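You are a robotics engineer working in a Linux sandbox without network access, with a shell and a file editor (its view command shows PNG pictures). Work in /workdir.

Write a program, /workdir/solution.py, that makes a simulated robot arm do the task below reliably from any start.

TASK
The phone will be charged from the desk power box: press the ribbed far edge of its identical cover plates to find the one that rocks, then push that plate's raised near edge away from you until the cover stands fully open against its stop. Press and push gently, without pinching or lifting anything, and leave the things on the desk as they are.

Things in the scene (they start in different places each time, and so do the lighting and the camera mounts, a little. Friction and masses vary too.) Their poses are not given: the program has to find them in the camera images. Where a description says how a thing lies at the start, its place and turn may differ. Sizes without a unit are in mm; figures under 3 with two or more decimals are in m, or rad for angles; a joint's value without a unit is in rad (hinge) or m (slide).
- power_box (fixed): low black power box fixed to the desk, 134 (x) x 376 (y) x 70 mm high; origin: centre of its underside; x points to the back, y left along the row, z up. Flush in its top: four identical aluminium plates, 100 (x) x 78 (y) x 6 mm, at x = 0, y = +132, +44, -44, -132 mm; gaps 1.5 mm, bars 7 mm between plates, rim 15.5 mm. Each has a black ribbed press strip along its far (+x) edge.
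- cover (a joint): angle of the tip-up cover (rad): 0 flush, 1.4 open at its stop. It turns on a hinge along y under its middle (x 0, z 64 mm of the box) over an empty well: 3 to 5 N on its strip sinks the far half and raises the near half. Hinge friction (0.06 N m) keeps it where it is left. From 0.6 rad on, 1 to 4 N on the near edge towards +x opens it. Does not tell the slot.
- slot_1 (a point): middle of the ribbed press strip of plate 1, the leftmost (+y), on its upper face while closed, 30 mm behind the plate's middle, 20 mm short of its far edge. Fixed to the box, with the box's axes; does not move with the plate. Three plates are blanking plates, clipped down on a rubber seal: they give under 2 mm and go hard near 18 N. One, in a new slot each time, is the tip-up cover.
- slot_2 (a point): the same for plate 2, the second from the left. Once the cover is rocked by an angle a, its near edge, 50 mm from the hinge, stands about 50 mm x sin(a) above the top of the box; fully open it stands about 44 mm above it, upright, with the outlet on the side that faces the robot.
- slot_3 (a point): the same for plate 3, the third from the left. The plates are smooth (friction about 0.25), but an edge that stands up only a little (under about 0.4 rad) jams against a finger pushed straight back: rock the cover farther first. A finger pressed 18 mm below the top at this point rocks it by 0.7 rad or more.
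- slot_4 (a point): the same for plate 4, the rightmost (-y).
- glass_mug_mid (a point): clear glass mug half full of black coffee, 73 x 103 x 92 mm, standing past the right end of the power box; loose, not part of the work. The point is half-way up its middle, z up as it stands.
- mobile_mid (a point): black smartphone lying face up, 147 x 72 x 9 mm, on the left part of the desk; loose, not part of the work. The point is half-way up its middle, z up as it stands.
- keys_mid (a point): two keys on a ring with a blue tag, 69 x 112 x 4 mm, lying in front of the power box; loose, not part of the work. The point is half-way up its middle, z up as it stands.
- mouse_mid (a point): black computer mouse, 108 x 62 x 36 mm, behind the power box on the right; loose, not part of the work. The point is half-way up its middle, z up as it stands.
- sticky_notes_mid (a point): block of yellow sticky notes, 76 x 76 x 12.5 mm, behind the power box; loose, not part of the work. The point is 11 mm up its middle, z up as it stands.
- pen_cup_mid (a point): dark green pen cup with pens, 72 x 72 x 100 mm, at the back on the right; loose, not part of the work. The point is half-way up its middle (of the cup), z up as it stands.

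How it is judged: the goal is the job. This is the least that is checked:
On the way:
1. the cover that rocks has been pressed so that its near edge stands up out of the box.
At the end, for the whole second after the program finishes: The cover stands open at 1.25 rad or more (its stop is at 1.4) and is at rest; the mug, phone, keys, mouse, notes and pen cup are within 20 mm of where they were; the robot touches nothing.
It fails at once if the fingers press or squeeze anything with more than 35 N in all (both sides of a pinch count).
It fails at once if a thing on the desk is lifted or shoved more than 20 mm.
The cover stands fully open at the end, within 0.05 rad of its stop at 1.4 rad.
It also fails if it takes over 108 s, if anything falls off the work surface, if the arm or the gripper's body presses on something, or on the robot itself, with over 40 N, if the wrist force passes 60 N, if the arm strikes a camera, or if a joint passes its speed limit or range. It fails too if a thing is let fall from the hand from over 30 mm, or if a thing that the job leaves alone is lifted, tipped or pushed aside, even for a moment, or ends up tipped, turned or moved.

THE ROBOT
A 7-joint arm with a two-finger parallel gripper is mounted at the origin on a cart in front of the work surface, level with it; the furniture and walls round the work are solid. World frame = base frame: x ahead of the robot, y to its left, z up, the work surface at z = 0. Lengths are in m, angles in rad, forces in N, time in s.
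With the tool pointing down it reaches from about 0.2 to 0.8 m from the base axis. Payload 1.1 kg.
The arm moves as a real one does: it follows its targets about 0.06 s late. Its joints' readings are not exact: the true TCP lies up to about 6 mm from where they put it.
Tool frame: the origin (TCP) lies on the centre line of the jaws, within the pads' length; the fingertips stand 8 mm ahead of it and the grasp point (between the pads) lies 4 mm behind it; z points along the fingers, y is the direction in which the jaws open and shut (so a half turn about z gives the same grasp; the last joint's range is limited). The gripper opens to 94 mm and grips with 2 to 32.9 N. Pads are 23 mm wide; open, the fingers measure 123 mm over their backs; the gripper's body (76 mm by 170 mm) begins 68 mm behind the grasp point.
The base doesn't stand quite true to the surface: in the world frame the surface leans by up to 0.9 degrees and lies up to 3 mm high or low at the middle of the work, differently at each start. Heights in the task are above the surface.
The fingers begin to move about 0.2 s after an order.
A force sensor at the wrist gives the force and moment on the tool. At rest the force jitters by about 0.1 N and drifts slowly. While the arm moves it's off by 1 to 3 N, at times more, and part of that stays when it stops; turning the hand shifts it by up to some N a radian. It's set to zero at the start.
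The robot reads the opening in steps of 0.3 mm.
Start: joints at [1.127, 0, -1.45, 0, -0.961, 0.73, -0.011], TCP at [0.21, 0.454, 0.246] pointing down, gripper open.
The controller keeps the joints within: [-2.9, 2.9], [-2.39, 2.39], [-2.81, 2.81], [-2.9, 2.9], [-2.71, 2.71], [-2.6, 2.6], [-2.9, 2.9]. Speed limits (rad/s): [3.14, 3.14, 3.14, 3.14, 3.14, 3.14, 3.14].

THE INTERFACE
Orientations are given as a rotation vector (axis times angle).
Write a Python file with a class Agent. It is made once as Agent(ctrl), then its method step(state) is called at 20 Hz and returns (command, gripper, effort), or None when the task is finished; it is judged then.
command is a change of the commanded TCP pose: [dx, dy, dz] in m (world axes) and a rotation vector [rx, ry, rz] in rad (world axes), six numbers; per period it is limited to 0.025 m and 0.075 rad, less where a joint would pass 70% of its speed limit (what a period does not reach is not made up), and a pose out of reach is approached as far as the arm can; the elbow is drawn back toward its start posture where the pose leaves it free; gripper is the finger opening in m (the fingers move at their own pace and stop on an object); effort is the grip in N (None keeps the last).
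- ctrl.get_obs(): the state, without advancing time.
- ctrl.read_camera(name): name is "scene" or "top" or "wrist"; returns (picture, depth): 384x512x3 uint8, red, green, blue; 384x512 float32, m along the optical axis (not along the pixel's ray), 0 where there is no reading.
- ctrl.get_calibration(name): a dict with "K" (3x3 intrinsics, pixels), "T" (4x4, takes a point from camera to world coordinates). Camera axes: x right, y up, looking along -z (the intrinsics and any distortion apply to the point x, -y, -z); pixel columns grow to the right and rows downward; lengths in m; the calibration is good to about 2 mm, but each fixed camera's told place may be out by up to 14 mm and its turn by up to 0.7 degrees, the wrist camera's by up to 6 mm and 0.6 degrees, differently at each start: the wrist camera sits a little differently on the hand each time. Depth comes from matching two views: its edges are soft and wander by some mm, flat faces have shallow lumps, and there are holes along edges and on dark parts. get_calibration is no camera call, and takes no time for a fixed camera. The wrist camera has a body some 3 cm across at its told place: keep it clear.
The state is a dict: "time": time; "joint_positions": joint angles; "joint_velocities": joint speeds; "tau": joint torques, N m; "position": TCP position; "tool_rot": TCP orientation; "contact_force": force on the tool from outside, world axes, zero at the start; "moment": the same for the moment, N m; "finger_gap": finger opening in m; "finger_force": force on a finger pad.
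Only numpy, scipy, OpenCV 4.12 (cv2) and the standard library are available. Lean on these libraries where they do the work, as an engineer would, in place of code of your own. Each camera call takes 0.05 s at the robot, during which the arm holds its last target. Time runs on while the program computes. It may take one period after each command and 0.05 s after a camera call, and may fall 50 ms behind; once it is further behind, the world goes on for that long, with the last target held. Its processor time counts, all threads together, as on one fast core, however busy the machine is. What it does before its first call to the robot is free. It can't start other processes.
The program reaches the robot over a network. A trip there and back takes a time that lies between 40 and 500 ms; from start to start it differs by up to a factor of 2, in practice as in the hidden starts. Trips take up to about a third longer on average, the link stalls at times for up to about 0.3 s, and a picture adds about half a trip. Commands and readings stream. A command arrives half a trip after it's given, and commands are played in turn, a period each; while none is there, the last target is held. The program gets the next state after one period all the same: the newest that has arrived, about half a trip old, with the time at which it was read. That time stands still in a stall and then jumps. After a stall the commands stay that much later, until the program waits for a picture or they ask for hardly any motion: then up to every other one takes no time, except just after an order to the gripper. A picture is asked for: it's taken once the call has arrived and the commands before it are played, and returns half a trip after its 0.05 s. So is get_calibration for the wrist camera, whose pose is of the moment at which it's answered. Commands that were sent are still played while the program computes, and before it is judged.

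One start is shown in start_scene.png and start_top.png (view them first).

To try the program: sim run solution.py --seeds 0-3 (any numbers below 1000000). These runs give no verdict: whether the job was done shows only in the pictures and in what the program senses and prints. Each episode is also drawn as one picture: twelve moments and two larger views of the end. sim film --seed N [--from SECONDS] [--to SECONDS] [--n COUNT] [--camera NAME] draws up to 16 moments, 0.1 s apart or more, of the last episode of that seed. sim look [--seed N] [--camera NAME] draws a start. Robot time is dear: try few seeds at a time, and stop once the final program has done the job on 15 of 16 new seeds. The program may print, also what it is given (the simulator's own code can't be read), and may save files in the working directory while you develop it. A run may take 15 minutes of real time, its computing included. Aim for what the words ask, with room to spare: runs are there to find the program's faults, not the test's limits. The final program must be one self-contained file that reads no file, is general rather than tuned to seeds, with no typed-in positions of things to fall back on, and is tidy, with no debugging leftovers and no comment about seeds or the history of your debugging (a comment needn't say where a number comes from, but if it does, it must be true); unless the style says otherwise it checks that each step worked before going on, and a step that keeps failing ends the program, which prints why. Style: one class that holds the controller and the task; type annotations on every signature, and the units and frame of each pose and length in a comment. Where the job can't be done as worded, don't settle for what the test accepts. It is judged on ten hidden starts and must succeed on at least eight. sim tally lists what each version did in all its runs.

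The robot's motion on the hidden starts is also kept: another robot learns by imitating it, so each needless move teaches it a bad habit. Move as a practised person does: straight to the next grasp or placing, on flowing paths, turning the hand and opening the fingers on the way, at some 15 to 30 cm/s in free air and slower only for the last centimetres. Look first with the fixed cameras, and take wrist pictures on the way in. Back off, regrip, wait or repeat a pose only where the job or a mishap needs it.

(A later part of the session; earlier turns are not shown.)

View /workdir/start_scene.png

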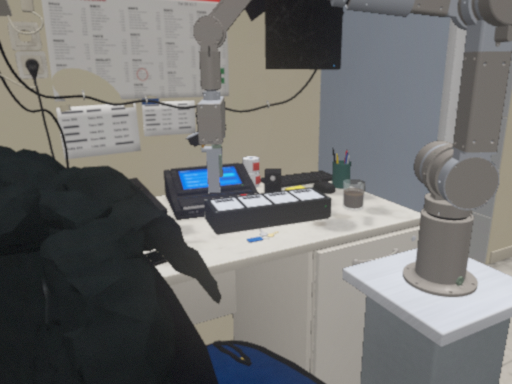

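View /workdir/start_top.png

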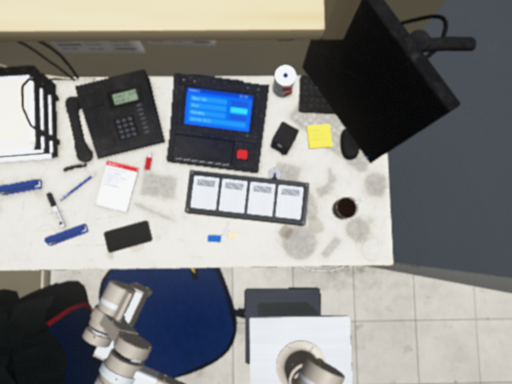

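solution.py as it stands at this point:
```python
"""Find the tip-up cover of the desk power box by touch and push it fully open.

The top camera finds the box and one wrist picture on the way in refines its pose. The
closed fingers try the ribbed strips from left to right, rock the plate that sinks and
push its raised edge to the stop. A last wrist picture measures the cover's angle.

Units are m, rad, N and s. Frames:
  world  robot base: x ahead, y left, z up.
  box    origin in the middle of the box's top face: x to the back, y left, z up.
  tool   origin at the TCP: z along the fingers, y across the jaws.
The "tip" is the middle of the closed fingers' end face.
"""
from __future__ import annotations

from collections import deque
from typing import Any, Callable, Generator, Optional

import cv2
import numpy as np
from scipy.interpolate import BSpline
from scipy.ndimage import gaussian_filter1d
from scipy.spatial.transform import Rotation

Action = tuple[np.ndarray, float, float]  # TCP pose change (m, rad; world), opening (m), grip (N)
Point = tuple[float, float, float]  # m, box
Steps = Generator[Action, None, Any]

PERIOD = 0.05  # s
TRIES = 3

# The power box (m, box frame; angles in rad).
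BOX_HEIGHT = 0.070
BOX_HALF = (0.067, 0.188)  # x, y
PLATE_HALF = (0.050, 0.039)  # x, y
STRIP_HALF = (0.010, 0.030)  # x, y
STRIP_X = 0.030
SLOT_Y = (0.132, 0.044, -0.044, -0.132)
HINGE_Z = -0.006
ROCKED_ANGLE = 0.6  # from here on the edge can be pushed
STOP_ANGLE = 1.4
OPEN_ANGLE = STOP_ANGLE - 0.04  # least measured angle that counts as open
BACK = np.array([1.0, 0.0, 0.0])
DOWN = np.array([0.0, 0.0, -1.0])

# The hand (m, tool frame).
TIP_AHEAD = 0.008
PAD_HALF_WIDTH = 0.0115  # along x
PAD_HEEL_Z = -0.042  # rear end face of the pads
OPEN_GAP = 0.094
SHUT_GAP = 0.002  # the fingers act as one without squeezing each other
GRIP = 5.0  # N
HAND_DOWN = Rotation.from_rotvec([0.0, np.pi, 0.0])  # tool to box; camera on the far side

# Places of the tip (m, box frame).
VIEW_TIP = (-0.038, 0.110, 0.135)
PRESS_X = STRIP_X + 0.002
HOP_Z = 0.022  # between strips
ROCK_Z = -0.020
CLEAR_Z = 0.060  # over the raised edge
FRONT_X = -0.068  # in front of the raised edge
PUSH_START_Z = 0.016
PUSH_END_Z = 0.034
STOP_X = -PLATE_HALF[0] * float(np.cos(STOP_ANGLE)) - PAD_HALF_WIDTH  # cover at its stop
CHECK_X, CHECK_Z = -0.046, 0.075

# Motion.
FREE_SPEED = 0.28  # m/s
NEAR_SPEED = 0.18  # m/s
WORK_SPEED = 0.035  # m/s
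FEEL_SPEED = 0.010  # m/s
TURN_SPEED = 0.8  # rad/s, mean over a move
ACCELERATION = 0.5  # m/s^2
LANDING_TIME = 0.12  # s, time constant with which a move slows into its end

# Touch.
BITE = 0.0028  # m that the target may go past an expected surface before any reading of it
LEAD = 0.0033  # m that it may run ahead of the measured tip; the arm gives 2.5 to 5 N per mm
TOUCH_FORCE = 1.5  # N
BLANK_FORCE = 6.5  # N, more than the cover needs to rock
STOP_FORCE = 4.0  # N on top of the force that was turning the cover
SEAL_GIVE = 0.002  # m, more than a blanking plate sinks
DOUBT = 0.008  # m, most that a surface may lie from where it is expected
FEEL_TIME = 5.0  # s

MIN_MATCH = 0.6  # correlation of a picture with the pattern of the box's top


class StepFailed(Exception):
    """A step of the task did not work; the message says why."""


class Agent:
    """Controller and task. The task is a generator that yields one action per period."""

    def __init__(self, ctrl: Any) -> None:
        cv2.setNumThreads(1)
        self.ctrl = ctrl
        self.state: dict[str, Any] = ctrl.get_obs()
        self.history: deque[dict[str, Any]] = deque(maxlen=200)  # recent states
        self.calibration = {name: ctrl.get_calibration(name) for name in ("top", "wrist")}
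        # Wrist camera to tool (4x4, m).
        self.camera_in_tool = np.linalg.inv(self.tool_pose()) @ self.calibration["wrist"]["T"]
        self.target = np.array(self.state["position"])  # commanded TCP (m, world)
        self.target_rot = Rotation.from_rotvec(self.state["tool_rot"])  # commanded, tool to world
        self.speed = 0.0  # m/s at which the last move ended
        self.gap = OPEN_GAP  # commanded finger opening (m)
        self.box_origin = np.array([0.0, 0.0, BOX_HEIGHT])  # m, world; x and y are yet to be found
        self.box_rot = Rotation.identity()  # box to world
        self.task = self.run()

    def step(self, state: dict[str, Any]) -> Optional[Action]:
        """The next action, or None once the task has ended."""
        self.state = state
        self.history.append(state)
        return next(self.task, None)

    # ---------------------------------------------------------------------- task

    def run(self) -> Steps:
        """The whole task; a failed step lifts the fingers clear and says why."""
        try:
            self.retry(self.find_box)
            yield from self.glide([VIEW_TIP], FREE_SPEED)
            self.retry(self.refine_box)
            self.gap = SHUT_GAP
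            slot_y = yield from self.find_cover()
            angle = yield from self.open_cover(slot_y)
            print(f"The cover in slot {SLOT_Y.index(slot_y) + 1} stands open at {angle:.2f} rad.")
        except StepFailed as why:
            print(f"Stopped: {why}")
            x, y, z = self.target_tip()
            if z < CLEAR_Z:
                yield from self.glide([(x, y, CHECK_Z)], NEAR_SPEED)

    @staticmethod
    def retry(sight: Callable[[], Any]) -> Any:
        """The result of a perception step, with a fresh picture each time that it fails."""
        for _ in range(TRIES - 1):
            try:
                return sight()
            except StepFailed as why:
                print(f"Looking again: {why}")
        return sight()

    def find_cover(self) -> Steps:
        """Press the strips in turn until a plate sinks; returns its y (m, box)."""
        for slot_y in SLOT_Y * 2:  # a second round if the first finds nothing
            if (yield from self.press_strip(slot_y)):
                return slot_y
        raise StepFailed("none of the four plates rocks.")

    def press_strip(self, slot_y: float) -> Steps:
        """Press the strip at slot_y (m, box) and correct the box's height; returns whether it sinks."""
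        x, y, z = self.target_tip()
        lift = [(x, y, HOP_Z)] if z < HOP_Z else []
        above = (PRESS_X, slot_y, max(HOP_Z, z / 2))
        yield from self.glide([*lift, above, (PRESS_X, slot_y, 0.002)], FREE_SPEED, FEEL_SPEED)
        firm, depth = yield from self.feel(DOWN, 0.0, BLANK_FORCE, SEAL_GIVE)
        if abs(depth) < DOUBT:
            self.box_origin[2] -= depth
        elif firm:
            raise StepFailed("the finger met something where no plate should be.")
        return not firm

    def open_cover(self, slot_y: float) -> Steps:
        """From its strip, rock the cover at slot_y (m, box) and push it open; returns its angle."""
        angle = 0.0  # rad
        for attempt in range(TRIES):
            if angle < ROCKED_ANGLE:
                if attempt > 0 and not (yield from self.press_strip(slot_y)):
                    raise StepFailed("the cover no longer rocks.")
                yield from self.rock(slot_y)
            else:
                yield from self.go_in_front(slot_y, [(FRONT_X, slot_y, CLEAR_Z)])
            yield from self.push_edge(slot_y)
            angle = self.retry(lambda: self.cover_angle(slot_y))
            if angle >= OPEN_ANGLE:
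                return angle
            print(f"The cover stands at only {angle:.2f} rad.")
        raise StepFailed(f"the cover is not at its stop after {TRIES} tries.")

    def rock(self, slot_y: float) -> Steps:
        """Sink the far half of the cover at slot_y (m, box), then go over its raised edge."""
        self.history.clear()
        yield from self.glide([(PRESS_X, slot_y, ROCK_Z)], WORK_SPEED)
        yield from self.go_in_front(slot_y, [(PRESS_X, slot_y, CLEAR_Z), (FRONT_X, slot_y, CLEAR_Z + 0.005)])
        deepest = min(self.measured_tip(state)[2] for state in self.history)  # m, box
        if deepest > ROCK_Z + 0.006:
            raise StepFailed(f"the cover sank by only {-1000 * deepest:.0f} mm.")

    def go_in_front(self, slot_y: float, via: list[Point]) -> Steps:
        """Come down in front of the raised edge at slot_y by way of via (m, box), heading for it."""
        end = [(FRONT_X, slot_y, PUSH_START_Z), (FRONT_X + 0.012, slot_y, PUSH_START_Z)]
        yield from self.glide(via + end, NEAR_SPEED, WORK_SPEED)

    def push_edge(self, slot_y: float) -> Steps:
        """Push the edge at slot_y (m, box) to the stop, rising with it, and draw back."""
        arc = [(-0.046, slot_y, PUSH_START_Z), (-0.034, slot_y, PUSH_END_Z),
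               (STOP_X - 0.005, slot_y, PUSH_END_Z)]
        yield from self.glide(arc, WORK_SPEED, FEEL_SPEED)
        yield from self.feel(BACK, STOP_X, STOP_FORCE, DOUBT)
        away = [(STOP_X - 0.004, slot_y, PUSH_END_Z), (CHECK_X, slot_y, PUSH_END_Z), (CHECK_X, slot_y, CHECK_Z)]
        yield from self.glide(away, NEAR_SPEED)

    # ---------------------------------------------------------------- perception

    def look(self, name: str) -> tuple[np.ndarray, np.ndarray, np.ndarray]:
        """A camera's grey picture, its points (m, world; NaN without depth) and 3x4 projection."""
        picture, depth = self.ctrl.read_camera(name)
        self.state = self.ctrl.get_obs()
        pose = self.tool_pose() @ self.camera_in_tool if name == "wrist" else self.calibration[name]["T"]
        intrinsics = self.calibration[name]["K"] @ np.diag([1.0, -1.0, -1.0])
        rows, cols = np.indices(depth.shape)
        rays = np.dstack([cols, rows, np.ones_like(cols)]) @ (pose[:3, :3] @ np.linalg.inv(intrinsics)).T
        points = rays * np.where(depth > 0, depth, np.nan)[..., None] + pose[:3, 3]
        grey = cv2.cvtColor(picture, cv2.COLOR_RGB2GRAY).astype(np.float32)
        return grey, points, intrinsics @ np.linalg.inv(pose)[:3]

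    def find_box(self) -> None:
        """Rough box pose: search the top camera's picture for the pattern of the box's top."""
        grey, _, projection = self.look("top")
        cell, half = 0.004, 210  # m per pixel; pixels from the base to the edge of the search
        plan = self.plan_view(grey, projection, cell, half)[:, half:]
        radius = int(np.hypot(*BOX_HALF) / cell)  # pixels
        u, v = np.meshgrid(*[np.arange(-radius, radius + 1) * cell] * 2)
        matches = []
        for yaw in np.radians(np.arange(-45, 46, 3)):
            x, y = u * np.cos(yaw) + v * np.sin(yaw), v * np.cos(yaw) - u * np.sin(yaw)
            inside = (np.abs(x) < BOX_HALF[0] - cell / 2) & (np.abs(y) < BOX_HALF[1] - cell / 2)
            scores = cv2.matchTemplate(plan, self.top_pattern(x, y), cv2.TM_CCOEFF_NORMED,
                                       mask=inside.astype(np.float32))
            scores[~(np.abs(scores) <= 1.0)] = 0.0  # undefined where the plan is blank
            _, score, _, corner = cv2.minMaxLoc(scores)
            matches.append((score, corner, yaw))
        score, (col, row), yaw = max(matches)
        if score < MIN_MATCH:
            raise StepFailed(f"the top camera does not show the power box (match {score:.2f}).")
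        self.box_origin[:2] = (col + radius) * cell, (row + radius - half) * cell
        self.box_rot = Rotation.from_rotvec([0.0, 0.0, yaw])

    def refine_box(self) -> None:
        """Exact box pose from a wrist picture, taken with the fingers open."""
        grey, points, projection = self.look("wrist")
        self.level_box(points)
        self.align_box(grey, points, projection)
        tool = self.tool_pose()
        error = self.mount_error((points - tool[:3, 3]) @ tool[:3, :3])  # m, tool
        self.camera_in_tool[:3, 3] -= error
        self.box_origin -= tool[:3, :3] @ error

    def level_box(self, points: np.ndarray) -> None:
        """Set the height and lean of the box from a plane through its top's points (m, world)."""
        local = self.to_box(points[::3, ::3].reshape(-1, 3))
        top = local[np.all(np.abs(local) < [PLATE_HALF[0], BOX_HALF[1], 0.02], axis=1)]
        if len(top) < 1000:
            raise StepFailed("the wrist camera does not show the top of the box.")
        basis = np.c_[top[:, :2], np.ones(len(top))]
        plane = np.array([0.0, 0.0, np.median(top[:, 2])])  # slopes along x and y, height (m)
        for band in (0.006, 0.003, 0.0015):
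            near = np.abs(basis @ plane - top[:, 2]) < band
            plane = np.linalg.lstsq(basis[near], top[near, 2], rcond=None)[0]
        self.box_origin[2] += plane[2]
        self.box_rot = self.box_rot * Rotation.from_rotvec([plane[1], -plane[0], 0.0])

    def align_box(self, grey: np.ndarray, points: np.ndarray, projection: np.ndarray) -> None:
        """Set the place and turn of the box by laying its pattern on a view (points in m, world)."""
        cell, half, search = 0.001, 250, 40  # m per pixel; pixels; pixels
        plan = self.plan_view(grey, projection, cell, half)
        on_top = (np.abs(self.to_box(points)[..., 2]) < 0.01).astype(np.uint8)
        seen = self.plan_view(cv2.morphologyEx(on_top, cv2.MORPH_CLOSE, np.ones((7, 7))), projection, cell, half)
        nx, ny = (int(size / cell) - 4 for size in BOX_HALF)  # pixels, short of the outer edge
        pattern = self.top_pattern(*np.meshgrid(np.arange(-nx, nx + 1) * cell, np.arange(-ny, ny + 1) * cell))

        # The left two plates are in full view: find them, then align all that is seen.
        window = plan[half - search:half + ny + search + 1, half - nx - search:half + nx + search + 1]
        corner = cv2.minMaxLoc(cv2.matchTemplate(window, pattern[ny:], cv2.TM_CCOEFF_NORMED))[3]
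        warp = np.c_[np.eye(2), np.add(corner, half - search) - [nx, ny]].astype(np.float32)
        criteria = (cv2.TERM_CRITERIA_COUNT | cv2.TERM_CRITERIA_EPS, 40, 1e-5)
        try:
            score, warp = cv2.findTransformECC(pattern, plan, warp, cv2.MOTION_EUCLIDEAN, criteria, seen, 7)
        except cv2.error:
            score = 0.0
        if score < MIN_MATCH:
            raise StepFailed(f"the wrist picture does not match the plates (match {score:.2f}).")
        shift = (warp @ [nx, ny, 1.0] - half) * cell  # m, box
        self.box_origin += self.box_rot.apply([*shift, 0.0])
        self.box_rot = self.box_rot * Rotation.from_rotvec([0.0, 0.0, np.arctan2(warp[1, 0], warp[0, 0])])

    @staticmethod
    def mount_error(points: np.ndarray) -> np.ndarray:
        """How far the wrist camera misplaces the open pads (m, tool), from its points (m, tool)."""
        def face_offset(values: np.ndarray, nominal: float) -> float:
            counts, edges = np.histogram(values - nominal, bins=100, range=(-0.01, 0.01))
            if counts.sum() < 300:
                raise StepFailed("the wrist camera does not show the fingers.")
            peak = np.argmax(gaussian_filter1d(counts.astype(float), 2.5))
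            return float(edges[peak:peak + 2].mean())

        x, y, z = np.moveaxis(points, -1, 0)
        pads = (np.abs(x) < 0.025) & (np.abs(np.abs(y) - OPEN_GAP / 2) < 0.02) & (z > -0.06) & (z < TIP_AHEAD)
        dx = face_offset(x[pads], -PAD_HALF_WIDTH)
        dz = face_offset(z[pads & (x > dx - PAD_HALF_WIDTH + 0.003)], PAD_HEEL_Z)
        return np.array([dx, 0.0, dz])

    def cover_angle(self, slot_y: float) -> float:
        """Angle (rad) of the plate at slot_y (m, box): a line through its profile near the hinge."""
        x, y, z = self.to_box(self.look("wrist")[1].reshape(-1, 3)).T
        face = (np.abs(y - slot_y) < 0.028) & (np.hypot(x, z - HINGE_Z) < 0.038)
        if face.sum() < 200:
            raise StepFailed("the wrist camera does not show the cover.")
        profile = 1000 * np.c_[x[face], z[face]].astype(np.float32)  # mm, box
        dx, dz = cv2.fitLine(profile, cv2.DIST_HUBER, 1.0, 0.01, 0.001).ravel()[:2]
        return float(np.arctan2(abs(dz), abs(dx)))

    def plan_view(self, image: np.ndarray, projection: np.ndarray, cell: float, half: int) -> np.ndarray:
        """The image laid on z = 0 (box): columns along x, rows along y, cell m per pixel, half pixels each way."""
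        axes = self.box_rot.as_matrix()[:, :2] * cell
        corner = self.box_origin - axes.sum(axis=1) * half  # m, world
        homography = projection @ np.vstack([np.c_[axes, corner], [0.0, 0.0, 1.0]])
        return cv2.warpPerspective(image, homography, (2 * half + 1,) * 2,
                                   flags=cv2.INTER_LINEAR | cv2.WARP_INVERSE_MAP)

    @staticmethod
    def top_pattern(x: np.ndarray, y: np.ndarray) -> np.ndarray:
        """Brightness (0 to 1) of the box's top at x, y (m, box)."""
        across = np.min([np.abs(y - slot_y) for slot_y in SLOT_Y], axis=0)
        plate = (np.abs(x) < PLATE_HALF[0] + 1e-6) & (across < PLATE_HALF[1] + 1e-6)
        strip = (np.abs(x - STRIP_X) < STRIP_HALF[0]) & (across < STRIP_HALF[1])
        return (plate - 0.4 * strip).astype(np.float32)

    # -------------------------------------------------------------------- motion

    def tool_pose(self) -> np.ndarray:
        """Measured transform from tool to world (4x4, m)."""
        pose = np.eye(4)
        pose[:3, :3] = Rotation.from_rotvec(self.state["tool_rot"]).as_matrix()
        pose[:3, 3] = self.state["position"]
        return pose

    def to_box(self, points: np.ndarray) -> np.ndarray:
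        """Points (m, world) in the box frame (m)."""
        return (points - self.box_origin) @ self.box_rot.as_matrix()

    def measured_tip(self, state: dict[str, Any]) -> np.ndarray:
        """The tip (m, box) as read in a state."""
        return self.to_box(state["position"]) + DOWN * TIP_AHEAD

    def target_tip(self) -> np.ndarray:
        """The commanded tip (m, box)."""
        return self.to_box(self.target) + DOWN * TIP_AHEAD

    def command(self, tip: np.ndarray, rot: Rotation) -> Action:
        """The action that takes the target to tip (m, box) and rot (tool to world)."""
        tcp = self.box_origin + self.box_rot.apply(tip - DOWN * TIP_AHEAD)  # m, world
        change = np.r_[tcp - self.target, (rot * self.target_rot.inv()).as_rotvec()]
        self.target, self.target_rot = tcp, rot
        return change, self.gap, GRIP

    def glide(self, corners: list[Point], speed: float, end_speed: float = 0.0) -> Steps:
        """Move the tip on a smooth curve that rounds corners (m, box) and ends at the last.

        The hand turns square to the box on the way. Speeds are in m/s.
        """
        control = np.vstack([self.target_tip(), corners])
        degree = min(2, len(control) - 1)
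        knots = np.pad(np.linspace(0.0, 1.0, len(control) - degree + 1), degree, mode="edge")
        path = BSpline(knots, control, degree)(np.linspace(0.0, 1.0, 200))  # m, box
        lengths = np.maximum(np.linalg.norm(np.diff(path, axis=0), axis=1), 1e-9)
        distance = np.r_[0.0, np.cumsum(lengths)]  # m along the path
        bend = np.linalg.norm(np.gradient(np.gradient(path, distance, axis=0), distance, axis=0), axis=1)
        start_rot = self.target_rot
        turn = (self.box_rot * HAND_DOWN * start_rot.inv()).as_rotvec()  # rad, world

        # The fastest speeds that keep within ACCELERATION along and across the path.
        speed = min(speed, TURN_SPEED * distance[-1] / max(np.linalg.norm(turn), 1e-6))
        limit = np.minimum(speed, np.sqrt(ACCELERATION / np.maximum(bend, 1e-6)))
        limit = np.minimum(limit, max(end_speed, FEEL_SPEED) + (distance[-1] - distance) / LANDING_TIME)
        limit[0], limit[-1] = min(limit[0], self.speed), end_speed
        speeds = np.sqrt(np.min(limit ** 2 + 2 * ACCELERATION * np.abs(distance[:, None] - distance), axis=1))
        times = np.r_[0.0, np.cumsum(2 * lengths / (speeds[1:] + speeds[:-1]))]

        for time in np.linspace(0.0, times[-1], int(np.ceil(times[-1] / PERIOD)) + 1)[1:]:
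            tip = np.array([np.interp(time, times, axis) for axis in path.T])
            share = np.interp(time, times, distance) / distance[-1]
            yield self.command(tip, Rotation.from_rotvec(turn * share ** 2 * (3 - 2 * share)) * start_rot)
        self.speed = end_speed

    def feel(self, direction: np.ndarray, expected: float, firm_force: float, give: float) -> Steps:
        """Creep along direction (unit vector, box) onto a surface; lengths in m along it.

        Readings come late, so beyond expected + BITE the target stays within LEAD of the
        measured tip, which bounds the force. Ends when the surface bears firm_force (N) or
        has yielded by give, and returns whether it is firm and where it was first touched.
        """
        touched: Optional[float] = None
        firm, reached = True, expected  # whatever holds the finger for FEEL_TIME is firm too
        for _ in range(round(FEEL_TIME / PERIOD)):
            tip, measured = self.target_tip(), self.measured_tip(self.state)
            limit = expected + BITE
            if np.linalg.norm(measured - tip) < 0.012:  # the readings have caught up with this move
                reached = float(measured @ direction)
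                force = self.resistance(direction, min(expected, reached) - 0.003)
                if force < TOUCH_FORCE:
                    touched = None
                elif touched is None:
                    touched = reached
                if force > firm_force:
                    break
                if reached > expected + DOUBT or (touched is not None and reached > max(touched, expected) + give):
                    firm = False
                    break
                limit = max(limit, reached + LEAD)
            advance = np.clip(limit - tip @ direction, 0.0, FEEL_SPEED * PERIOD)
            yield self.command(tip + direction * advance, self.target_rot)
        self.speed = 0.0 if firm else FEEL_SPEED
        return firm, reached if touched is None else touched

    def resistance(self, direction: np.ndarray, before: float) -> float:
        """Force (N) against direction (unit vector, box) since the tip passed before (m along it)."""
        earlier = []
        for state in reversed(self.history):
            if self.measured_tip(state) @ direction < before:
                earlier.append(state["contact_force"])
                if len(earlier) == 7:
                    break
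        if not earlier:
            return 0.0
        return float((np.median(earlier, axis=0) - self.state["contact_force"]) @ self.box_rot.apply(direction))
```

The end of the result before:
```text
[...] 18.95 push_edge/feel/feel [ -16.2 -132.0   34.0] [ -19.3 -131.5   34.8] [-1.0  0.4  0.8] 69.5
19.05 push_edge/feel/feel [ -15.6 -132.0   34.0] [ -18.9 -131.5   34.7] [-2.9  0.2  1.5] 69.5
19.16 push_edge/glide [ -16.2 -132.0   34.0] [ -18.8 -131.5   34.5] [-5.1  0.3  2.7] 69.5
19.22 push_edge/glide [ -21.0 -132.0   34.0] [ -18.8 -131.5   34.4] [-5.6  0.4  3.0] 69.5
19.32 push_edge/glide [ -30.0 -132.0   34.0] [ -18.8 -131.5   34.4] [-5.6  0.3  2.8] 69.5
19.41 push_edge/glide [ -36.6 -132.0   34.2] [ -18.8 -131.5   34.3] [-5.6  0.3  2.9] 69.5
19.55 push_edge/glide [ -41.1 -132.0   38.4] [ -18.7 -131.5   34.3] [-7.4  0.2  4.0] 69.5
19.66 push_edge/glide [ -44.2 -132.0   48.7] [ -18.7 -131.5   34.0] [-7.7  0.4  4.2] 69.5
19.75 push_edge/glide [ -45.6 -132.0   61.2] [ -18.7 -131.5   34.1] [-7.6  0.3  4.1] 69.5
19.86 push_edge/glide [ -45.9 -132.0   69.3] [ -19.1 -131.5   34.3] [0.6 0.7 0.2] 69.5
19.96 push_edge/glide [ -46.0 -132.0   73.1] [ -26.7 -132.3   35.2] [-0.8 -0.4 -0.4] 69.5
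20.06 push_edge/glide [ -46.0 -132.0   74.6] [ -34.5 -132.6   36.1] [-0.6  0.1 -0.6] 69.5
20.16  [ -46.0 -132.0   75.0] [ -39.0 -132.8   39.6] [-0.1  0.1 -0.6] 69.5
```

```bash
cd /workdir; python3 - <<'E'
s=open('solution.py').read()
a=s.index('    def find_cover(self)'); b=s.index('    # ---------------------------------------------------------------- perception')
s=s[:a]+'''    def find_cover(self) -> Steps:
        """Press the strips in turn until a plate sinks; returns its y (m, box)."""
        for slot_y in SLOT_Y * 2:  # a second round if the first finds nothing
            firm, depth = yield from self.press_strip(slot_y)
            if abs(depth) < DOUBT:
                self.box_origin[2] -= depth
            elif firm:
                raise StepFailed("the finger met something where no plate should be.")
            if not firm:
                return slot_y
        raise StepFailed("none of the four plates rocks.")

    def open_cover(self, slot_y: float) -> Steps:
        """From its strip, rock the cover at slot_y (m, box) and push it open; returns its angle (rad)."""
        raised = yield from self.rock(slot_y)
        for tries_left in reversed(range(TRIES)):
            if raised:
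                yield from self.push_edge(slot_y)
            yield from self.draw_back()
            angle = self.retry(lambda: self.cover_angle(slot_y))
            if angle >= OPEN_ANGLE:
                return angle
            print(f"The cover stands at only {angle:.2f} rad.")
            if not tries_left:
                break
            raised = angle >= ROCKED_ANGLE
            if raised:
                yield from self.go_in_front(slot_y, [(FRONT_X, slot_y, CLEAR_Z)])
            else:
                firm, _ = yield from self.press_strip(slot_y)
                if firm:
                    raise StepFailed("the cover no longer rocks.")
                raised = yield from self.rock(slot_y)
        raise StepFailed(f"the cover is not at its stop after {TRIES} tries.")

    def press_strip(self, slot_y: float) -> Steps:
        """Press the strip at slot_y (m, box); returns whether it is firm and how deep (m) it was met."""
        x, y, z = self.target_tip()
        lift = [(x, y, HOP_Z)] if z < HOP_Z else []
        above = (PRESS_X, slot_y, max(HOP_Z, z / 2))
        yield from self.glide([*lift, above, (PRESS_X, slot_y, 0.002)], FREE_SPEED, FEEL_SPEED)
        return (yield from self.feel(DOWN, 0.0, BLANK_FORCE, SEAL_GIVE))

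    def rock(self, slot_y: float) -> Steps:
        """Sink the strip at slot_y (m, box) and go over the raised edge; returns whether it sank fully."""
        self.history.clear()
        yield from self.glide([(PRESS_X, slot_y, ROCK_Z)], WORK_SPEED)
        yield from self.go_in_front(slot_y, [(PRESS_X, slot_y, CLEAR_Z), (FRONT_X, slot_y, CLEAR_Z + 0.005)])
        return min(self.measured_tip(state)[2] for state in self.history) < ROCK_Z + 0.006

    def go_in_front(self, slot_y: float, via: list[Point]) -> Steps:
        """Come down in front of the raised edge at slot_y by way of via (m, box), heading for it."""
        end = [(FRONT_X, slot_y, PUSH_START_Z), (FRONT_X + 0.012, slot_y, PUSH_START_Z)]
        yield from self.glide(via + end, NEAR_SPEED, WORK_SPEED)

    def push_edge(self, slot_y: float) -> Steps:
        """Push the edge at slot_y (m, box), rising with it, until the stop is felt."""
        arc = [(-0.046, slot_y, PUSH_START_Z), (-0.034, slot_y, PUSH_END_Z),
               (STOP_X - 0.005, slot_y, PUSH_END_Z)]
        yield from self.glide(arc, WORK_SPEED, FEEL_SPEED)
        yield from self.feel(BACK, STOP_X, STOP_FORCE, DOUBT)

    def draw_back(self) -> Steps:
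        """Back straight off the cover, then rise to where the wrist camera sees it."""
        x, y, z = self.target_tip()
        self.speed = 0.0
        yield from self.glide([(x - 0.007, y, z), (x - 0.028, y, z), (CHECK_X, y, CHECK_Z)], NEAR_SPEED)

'''+s[b:]
s=s.replace('LEAD = 0.0033','LEAD = 0.0036')
open('solution.py','w').write(s)
E
cat solution.py dbg_tail.py > dev.py; cat dev.py - > fault.py <<'E'
    n=0; m=0
    def rock(s,y):
        global ROCK_Z
        s.n+=1
        if s.n==1:
            ROCK_Z=-.007; yield from super().rock(y); ROCK_Z=-.020; return False
        return (yield from super().rock(y))
    def push_edge(s,y):
        s.m+=1
        if s.m==1: yield from s.glide([(-.046,y,.016),(-.031,y,.030)],.035)
        else: yield from super().push_edge(y)
E
sim run fault.py --seeds 22
```

```text
seed 22: ran (26.85 s, 0.32 s of it while the program computed)
  peaks (forces smoothed over 0.04 s; joint_speed as a share of its limit): {'wrist_N': 13.56, 'joint_speed': 0.21}
  printed:
    box [0.486 0.129 0.069] yaw [-0.  -0.3  5.6] moved [ 6.   8.8 -1.2] mount [-3.1  0.  -0.5]
    feel z False 0.7 t 5.5 2.0
    The cover stands at only 0.27 rad.
    feel z False 6.5 t 12.2 3.0
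    The cover stands at only 1.22 rad.
    feel x True -1.6 t 22.2 1.2
    The cover in slot 1 stands open at 1.39 rad.
    key 386516
seed 22 drawn, picture: /workdir/pics/film_16_22.png
1 run
```

```bash
cd /workdir; python3 -m pyflakes solution.py 2>/dev/null; awk 'length>118' solution.py; sed -n 25,125p solution.py; sim run solution.py --seeds 1000-1007
```

```text
Point = tuple[float, float, float]  # m, box
Steps = Generator[Action, None, Any]

PERIOD = 0.05  # s
TRIES = 3

# The power box (m, box frame; angles in rad).
BOX_HEIGHT = 0.070
BOX_HALF = (0.067, 0.188)  # x, y
PLATE_HALF = (0.050, 0.039)  # x, y
STRIP_HALF = (0.010, 0.030)  # x, y
STRIP_X = 0.030
SLOT_Y = (0.132, 0.044, -0.044, -0.132)
HINGE_Z = -0.006
ROCKED_ANGLE = 0.6  # from here on the edge can be pushed
STOP_ANGLE = 1.4
OPEN_ANGLE = STOP_ANGLE - 0.04  # least measured angle that counts as open
BACK = np.array([1.0, 0.0, 0.0])
DOWN = np.array([0.0, 0.0, -1.0])

# The hand (m, tool frame).
TIP_AHEAD = 0.008
PAD_HALF_WIDTH = 0.0115  # along x
PAD_HEEL_Z = -0.042  # rear end face of the pads
OPEN_GAP = 0.094
SHUT_GAP = 0.002  # the fingers act as one without squeezing each other
GRIP = 5.0  # N
HAND_DOWN = Rotation.from_rotvec([0.0, np.pi, 0.0])  # tool to box; camera on the far side

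# Places of the tip (m, box frame).
VIEW_TIP = (-0.038, 0.110, 0.135)
PRESS_X = STRIP_X + 0.002
HOP_Z = 0.022  # between strips
ROCK_Z = -0.020
CLEAR_Z = 0.060  # over the raised edge
FRONT_X = -0.068  # in front of the raised edge
PUSH_START_Z = 0.016
PUSH_END_Z = 0.034
STOP_X = -PLATE_HALF[0] * float(np.cos(STOP_ANGLE)) - PAD_HALF_WIDTH  # cover at its stop
CHECK_X, CHECK_Z = -0.046, 0.075

# Motion.
FREE_SPEED = 0.28  # m/s
NEAR_SPEED = 0.18  # m/s
WORK_SPEED = 0.035  # m/s
FEEL_SPEED = 0.010  # m/s
TURN_SPEED = 0.8  # rad/s, mean over a move
ACCELERATION = 0.5  # m/s^2
LANDING_TIME = 0.12  # s, time constant with which a move slows into its end

# Touch.
BITE = 0.0028  # m that the target may go past an expected surface before any reading of it
LEAD = 0.0036  # m that it may run ahead of the measured tip; the arm gives 2.5 to 5 N per mm
TOUCH_FORCE = 1.5  # N
BLANK_FORCE = 6.5  # N, more than the cover needs to rock
STOP_FORCE = 4.0  # N on top of the force that was turning the cover
SEAL_GIVE = 0.002  # m, more than a blanking plate sinks
DOUBT = 0.008  # m, most that a surface may lie from where it is expected
FEEL_TIME = 5.0  # s

MIN_MATCH = 0.6  # correlation of a picture with the pattern of the box's top


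class StepFailed(Exception):
    """A step of the task did not work; the message says why."""


class Agent:
    """Controller and task. The task is a generator that yields one action per period."""

    def __init__(self, ctrl: Any) -> None:
        cv2.setNumThreads(1)
        self.ctrl = ctrl
        self.state: dict[str, Any] = ctrl.get_obs()
        self.history: deque[dict[str, Any]] = deque(maxlen=200)  # recent states
        self.calibration = {name: ctrl.get_calibration(name) for name in ("top", "wrist")}
        # Wrist camera to tool (4x4, m).
        self.camera_in_tool = np.linalg.inv(self.tool_pose()) @ self.calibration["wrist"]["T"]
        self.target = np.array(self.state["position"])  # commanded TCP (m, world)
        self.target_rot = Rotation.from_rotvec(self.state["tool_rot"])  # commanded, tool to world
        self.speed = 0.0  # m/s at which the last move ended
        self.gap = OPEN_GAP  # commanded finger opening (m)
        self.box_origin = np.array([0.0, 0.0, BOX_HEIGHT])  # m, world; x and y are yet to be found
        self.box_rot = Rotation.identity()  # box to world
        self.task = self.run()

    def step(self, state: dict[str, Any]) -> Optional[Action]:
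        """The next action, or None once the task has ended."""
        self.state = state
        self.history.append(state)
        return next(self.task, None)

    # ---------------------------------------------------------------------- task

    def run(self) -> Steps:
        """The whole task; a failed step lifts the fingers clear and says why."""
        try:
            self.retry(self.find_box)
            yield from self.glide([VIEW_TIP], FREE_SPEED)
            self.retry(self.refine_box)
            self.gap = SHUT_GAP
seed 1000: ran (19.24 s, 0.29 s of it while the program computed)
  peaks (forces smoothed over 0.04 s; joint_speed as a share of its limit): {'wrist_N': 15.72, 'joint_speed': 0.28}
  printed:
    The cover in slot 3 stands open at 1.39 rad.
seed 1001: ran (14.45 s, 0.29 s of it while the program computed)
  peaks (forces smoothed over 0.04 s; joint_speed as a share of its limit): {'wrist_N': 12.54, 'joint_speed': 0.23}
  printed:
    The cover in slot 1 stands open at 1.40 rad.
seed 1002: ran (18.72 s, 0.3 s of it while the program computed)
  peaks (forces smoothed over 0.04 s; joint_speed as a share of its limit): {'wrist_N': 10.96, 'joint_speed': 0.28}
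  printed:
    The cover in slot 3 stands open at 1.40 rad.
seed 1003: ran (15.43 s, 0.31 s of it while the program computed)
  peaks (forces smoothed over 0.04 s; joint_speed as a share of its limit): {'wrist_N': 14.65, 'joint_speed': 0.27}
  printed:
    The cover in slot 1 stands open at 1.39 rad.
seed 1004: ran (22.42 s, 0.33 s of it while the program computed)
  peaks (forces smoothed over 0.04 s; joint_speed as a share of its limit): {'wrist_N': 10.34, 'joint_speed': 0.26}
  printed:
    The cover in slot 4 stands open at 1.39 rad.
seed 1005: ran (15.93 s, 0.31 s of it while the program computed)
  peaks (forces smoothed over 0.04 s; joint_speed as a share of its limit): {'wrist_N': 11.92, 'joint_speed': 0.28}
  printed:
    The cover in slot 1 stands open at 1.40 rad.
seed 1006: ran (15.77 s, 0.31 s of it while the program computed)
  peaks (forces smoothed over 0.04 s; joint_speed as a share of its limit): {'wrist_N': 9.78, 'joint_speed': 0.29}
  printed:
    The cover in slot 1 stands open at 1.41 rad.
seed 1007: ran (15.37 s, 0.32 s of it while the program computed)
  peaks (forces smoothed over 0.04 s; joint_speed as a share of its limit): {'wrist_N': 13.11, 'joint_speed': 0.26}
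  printed:
    The cover in slot 1 stands open at 1.40 rad.
seed 1000 drawn, picture: /workdir/pics/film_24_1000.png
seed 1001 drawn, picture: /workdir/pics/film_24_1001.png
seed 1002 drawn, picture: /workdir/pics/film_24_1002.png
seed 1003 drawn, picture: /workdir/pics/film_24_1003.png
seed 1004 drawn, picture: /workdir/pics/film_24_1004.png
seed 1005 drawn, picture: /workdir/pics/film_24_1005.png
seed 1006 drawn, picture: /workdir/pics/film_24_1006.png
seed 1007 drawn, picture: /workdir/pics/film_24_1007.png
8 run
```

```bash
cd /workdir; sim run solution.py --seeds 1008-1015 | grep -v drawn; python3 -c "
import cv2,glob,numpy as np
f=[sorted(glob.glob(f'pics/film_*_{s}.png'))[-1] for s in range(1000,1016)]
a=[cv2.resize(cv2.imread(x)[675:],(640,240),interpolation=cv2.INTER_AREA) for x in f]
a+= [a[0]*0]*2
cv2.imwrite('a.png',np.vstack([np.hstack(a[i*3:i*3+3]) for i in range(6)]))"; sim tally
```

View /workdir/a.png

```text
seed 1008: ran (15.2 s, 0.32 s of it while the program computed)
  peaks (forces smoothed over 0.04 s; joint_speed as a share of its limit): {'wrist_N': 12.71, 'joint_speed': 0.28}
  printed:
    The cover in slot 1 stands open at 1.39 rad.
seed 1009: ran (20.11 s, 0.32 s of it while the program computed)
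  peaks (forces smoothed over 0.04 s; joint_speed as a share of its limit): {'wrist_N': 9.98, 'joint_speed': 0.23}
  printed:
    The cover in slot 3 stands open at 1.39 rad.
seed 1010: ran (17.63 s, 0.31 s of it while the program computed)
  peaks (forces smoothed over 0.04 s; joint_speed as a share of its limit): {'wrist_N': 13.1, 'joint_speed': 0.25}
  printed:
    The cover in slot 2 stands open at 1.40 rad.
seed 1011: ran (21.27 s, 0.33 s of it while the program computed)
  peaks (forces smoothed over 0.04 s; joint_speed as a share of its limit): {'wrist_N': 13.07, 'joint_speed': 0.3}
  printed:
    The cover in slot 4 stands open at 1.39 rad.
seed 1012: ran (13.9 s, 0.29 s of it while the program computed)
  peaks (forces smoothed over 0.04 s; joint_speed as a share of its limit): {'wrist_N': 13.96, 'joint_speed': 0.27}
  printed:
    The cover in slot 1 stands open at 1.40 rad.
seed 1013: ran (19.78 s, 0.29 s of it while the program computed)
  peaks (forces smoothed over 0.04 s; joint_speed as a share of its limit): {'wrist_N': 10.36, 'joint_speed': 0.26}
  printed:
    The cover in slot 3 stands open at 1.40 rad.
seed 1014: ran (18.22 s, 0.32 s of it while the program computed)
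  peaks (forces smoothed over 0.04 s; joint_speed as a share of its limit): {'wrist_N': 10.29, 'joint_speed': 0.24}
  printed:
    The cover in slot 3 stands open at 1.39 rad.
seed 1015: ran (15.37 s, 0.31 s of it while the program computed)
  peaks (forces smoothed over 0.04 s; joint_speed as a share of its limit): {'wrist_N': 11.87, 'joint_speed': 0.26}
  printed:
    The cover in slot 1 stands open at 1.40 rad.
8 run
version 1, probe.py: 4 runs, on seeds 0-3; peak wrist force 0 N, highest fall 0 mm, largest shift of a thing to be left alone 0 mm
version 2, e1.py: 2 runs, on seeds 0-1; peak wrist force 20 N, highest fall 0 mm, largest shift of a thing to be left alone 0 mm
version 3, dev.py: 1 runs, on seeds 1; peak wrist force 13 N, highest fall 0 mm, largest shift of a thing to be left alone 0 mm
version 4, dev.py: 4 runs, on seeds 0,2-4; peak wrist force 13 N, highest fall 0 mm, largest shift of a thing to be left alone 0 mm
version 5, dev.py: 4 runs, on seeds 5,14,22,24; peak wrist force 13 N, highest fall 0 mm, largest shift of a thing to be left alone 0 mm
version 6, fault.py: 1 runs, on seeds 22; peak wrist force 14 N, highest fall 0 mm, largest shift of a thing to be left alone 0 mm
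version 7, solution.py as it stands: 16 runs, on seeds 1000-1015; peak wrist force 16 N, highest fall 0 mm, largest shift of a thing to be left alone 0 mm
```

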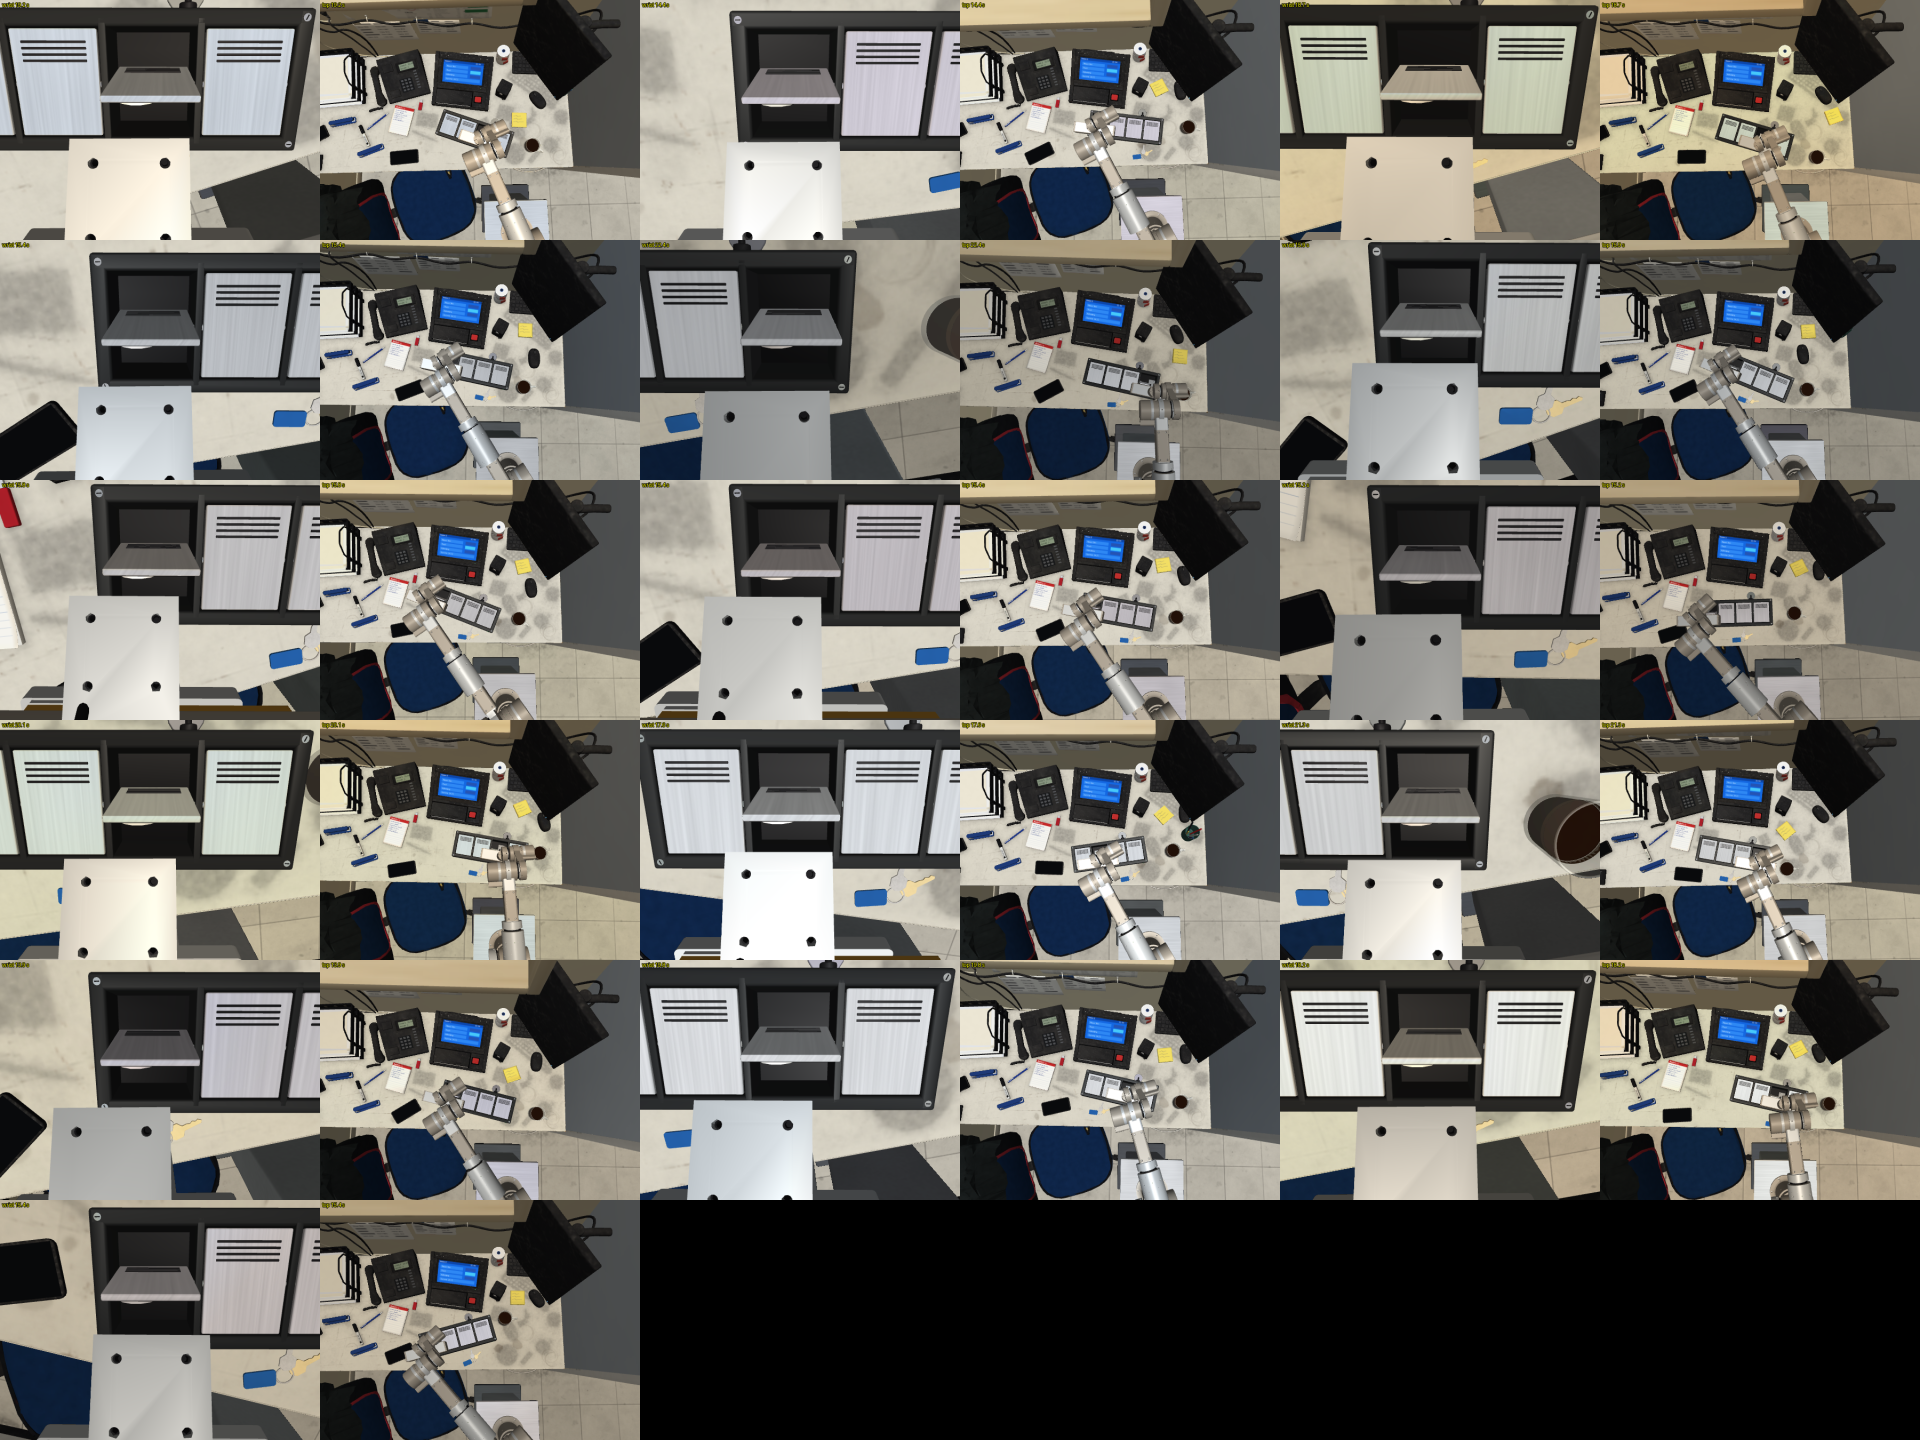

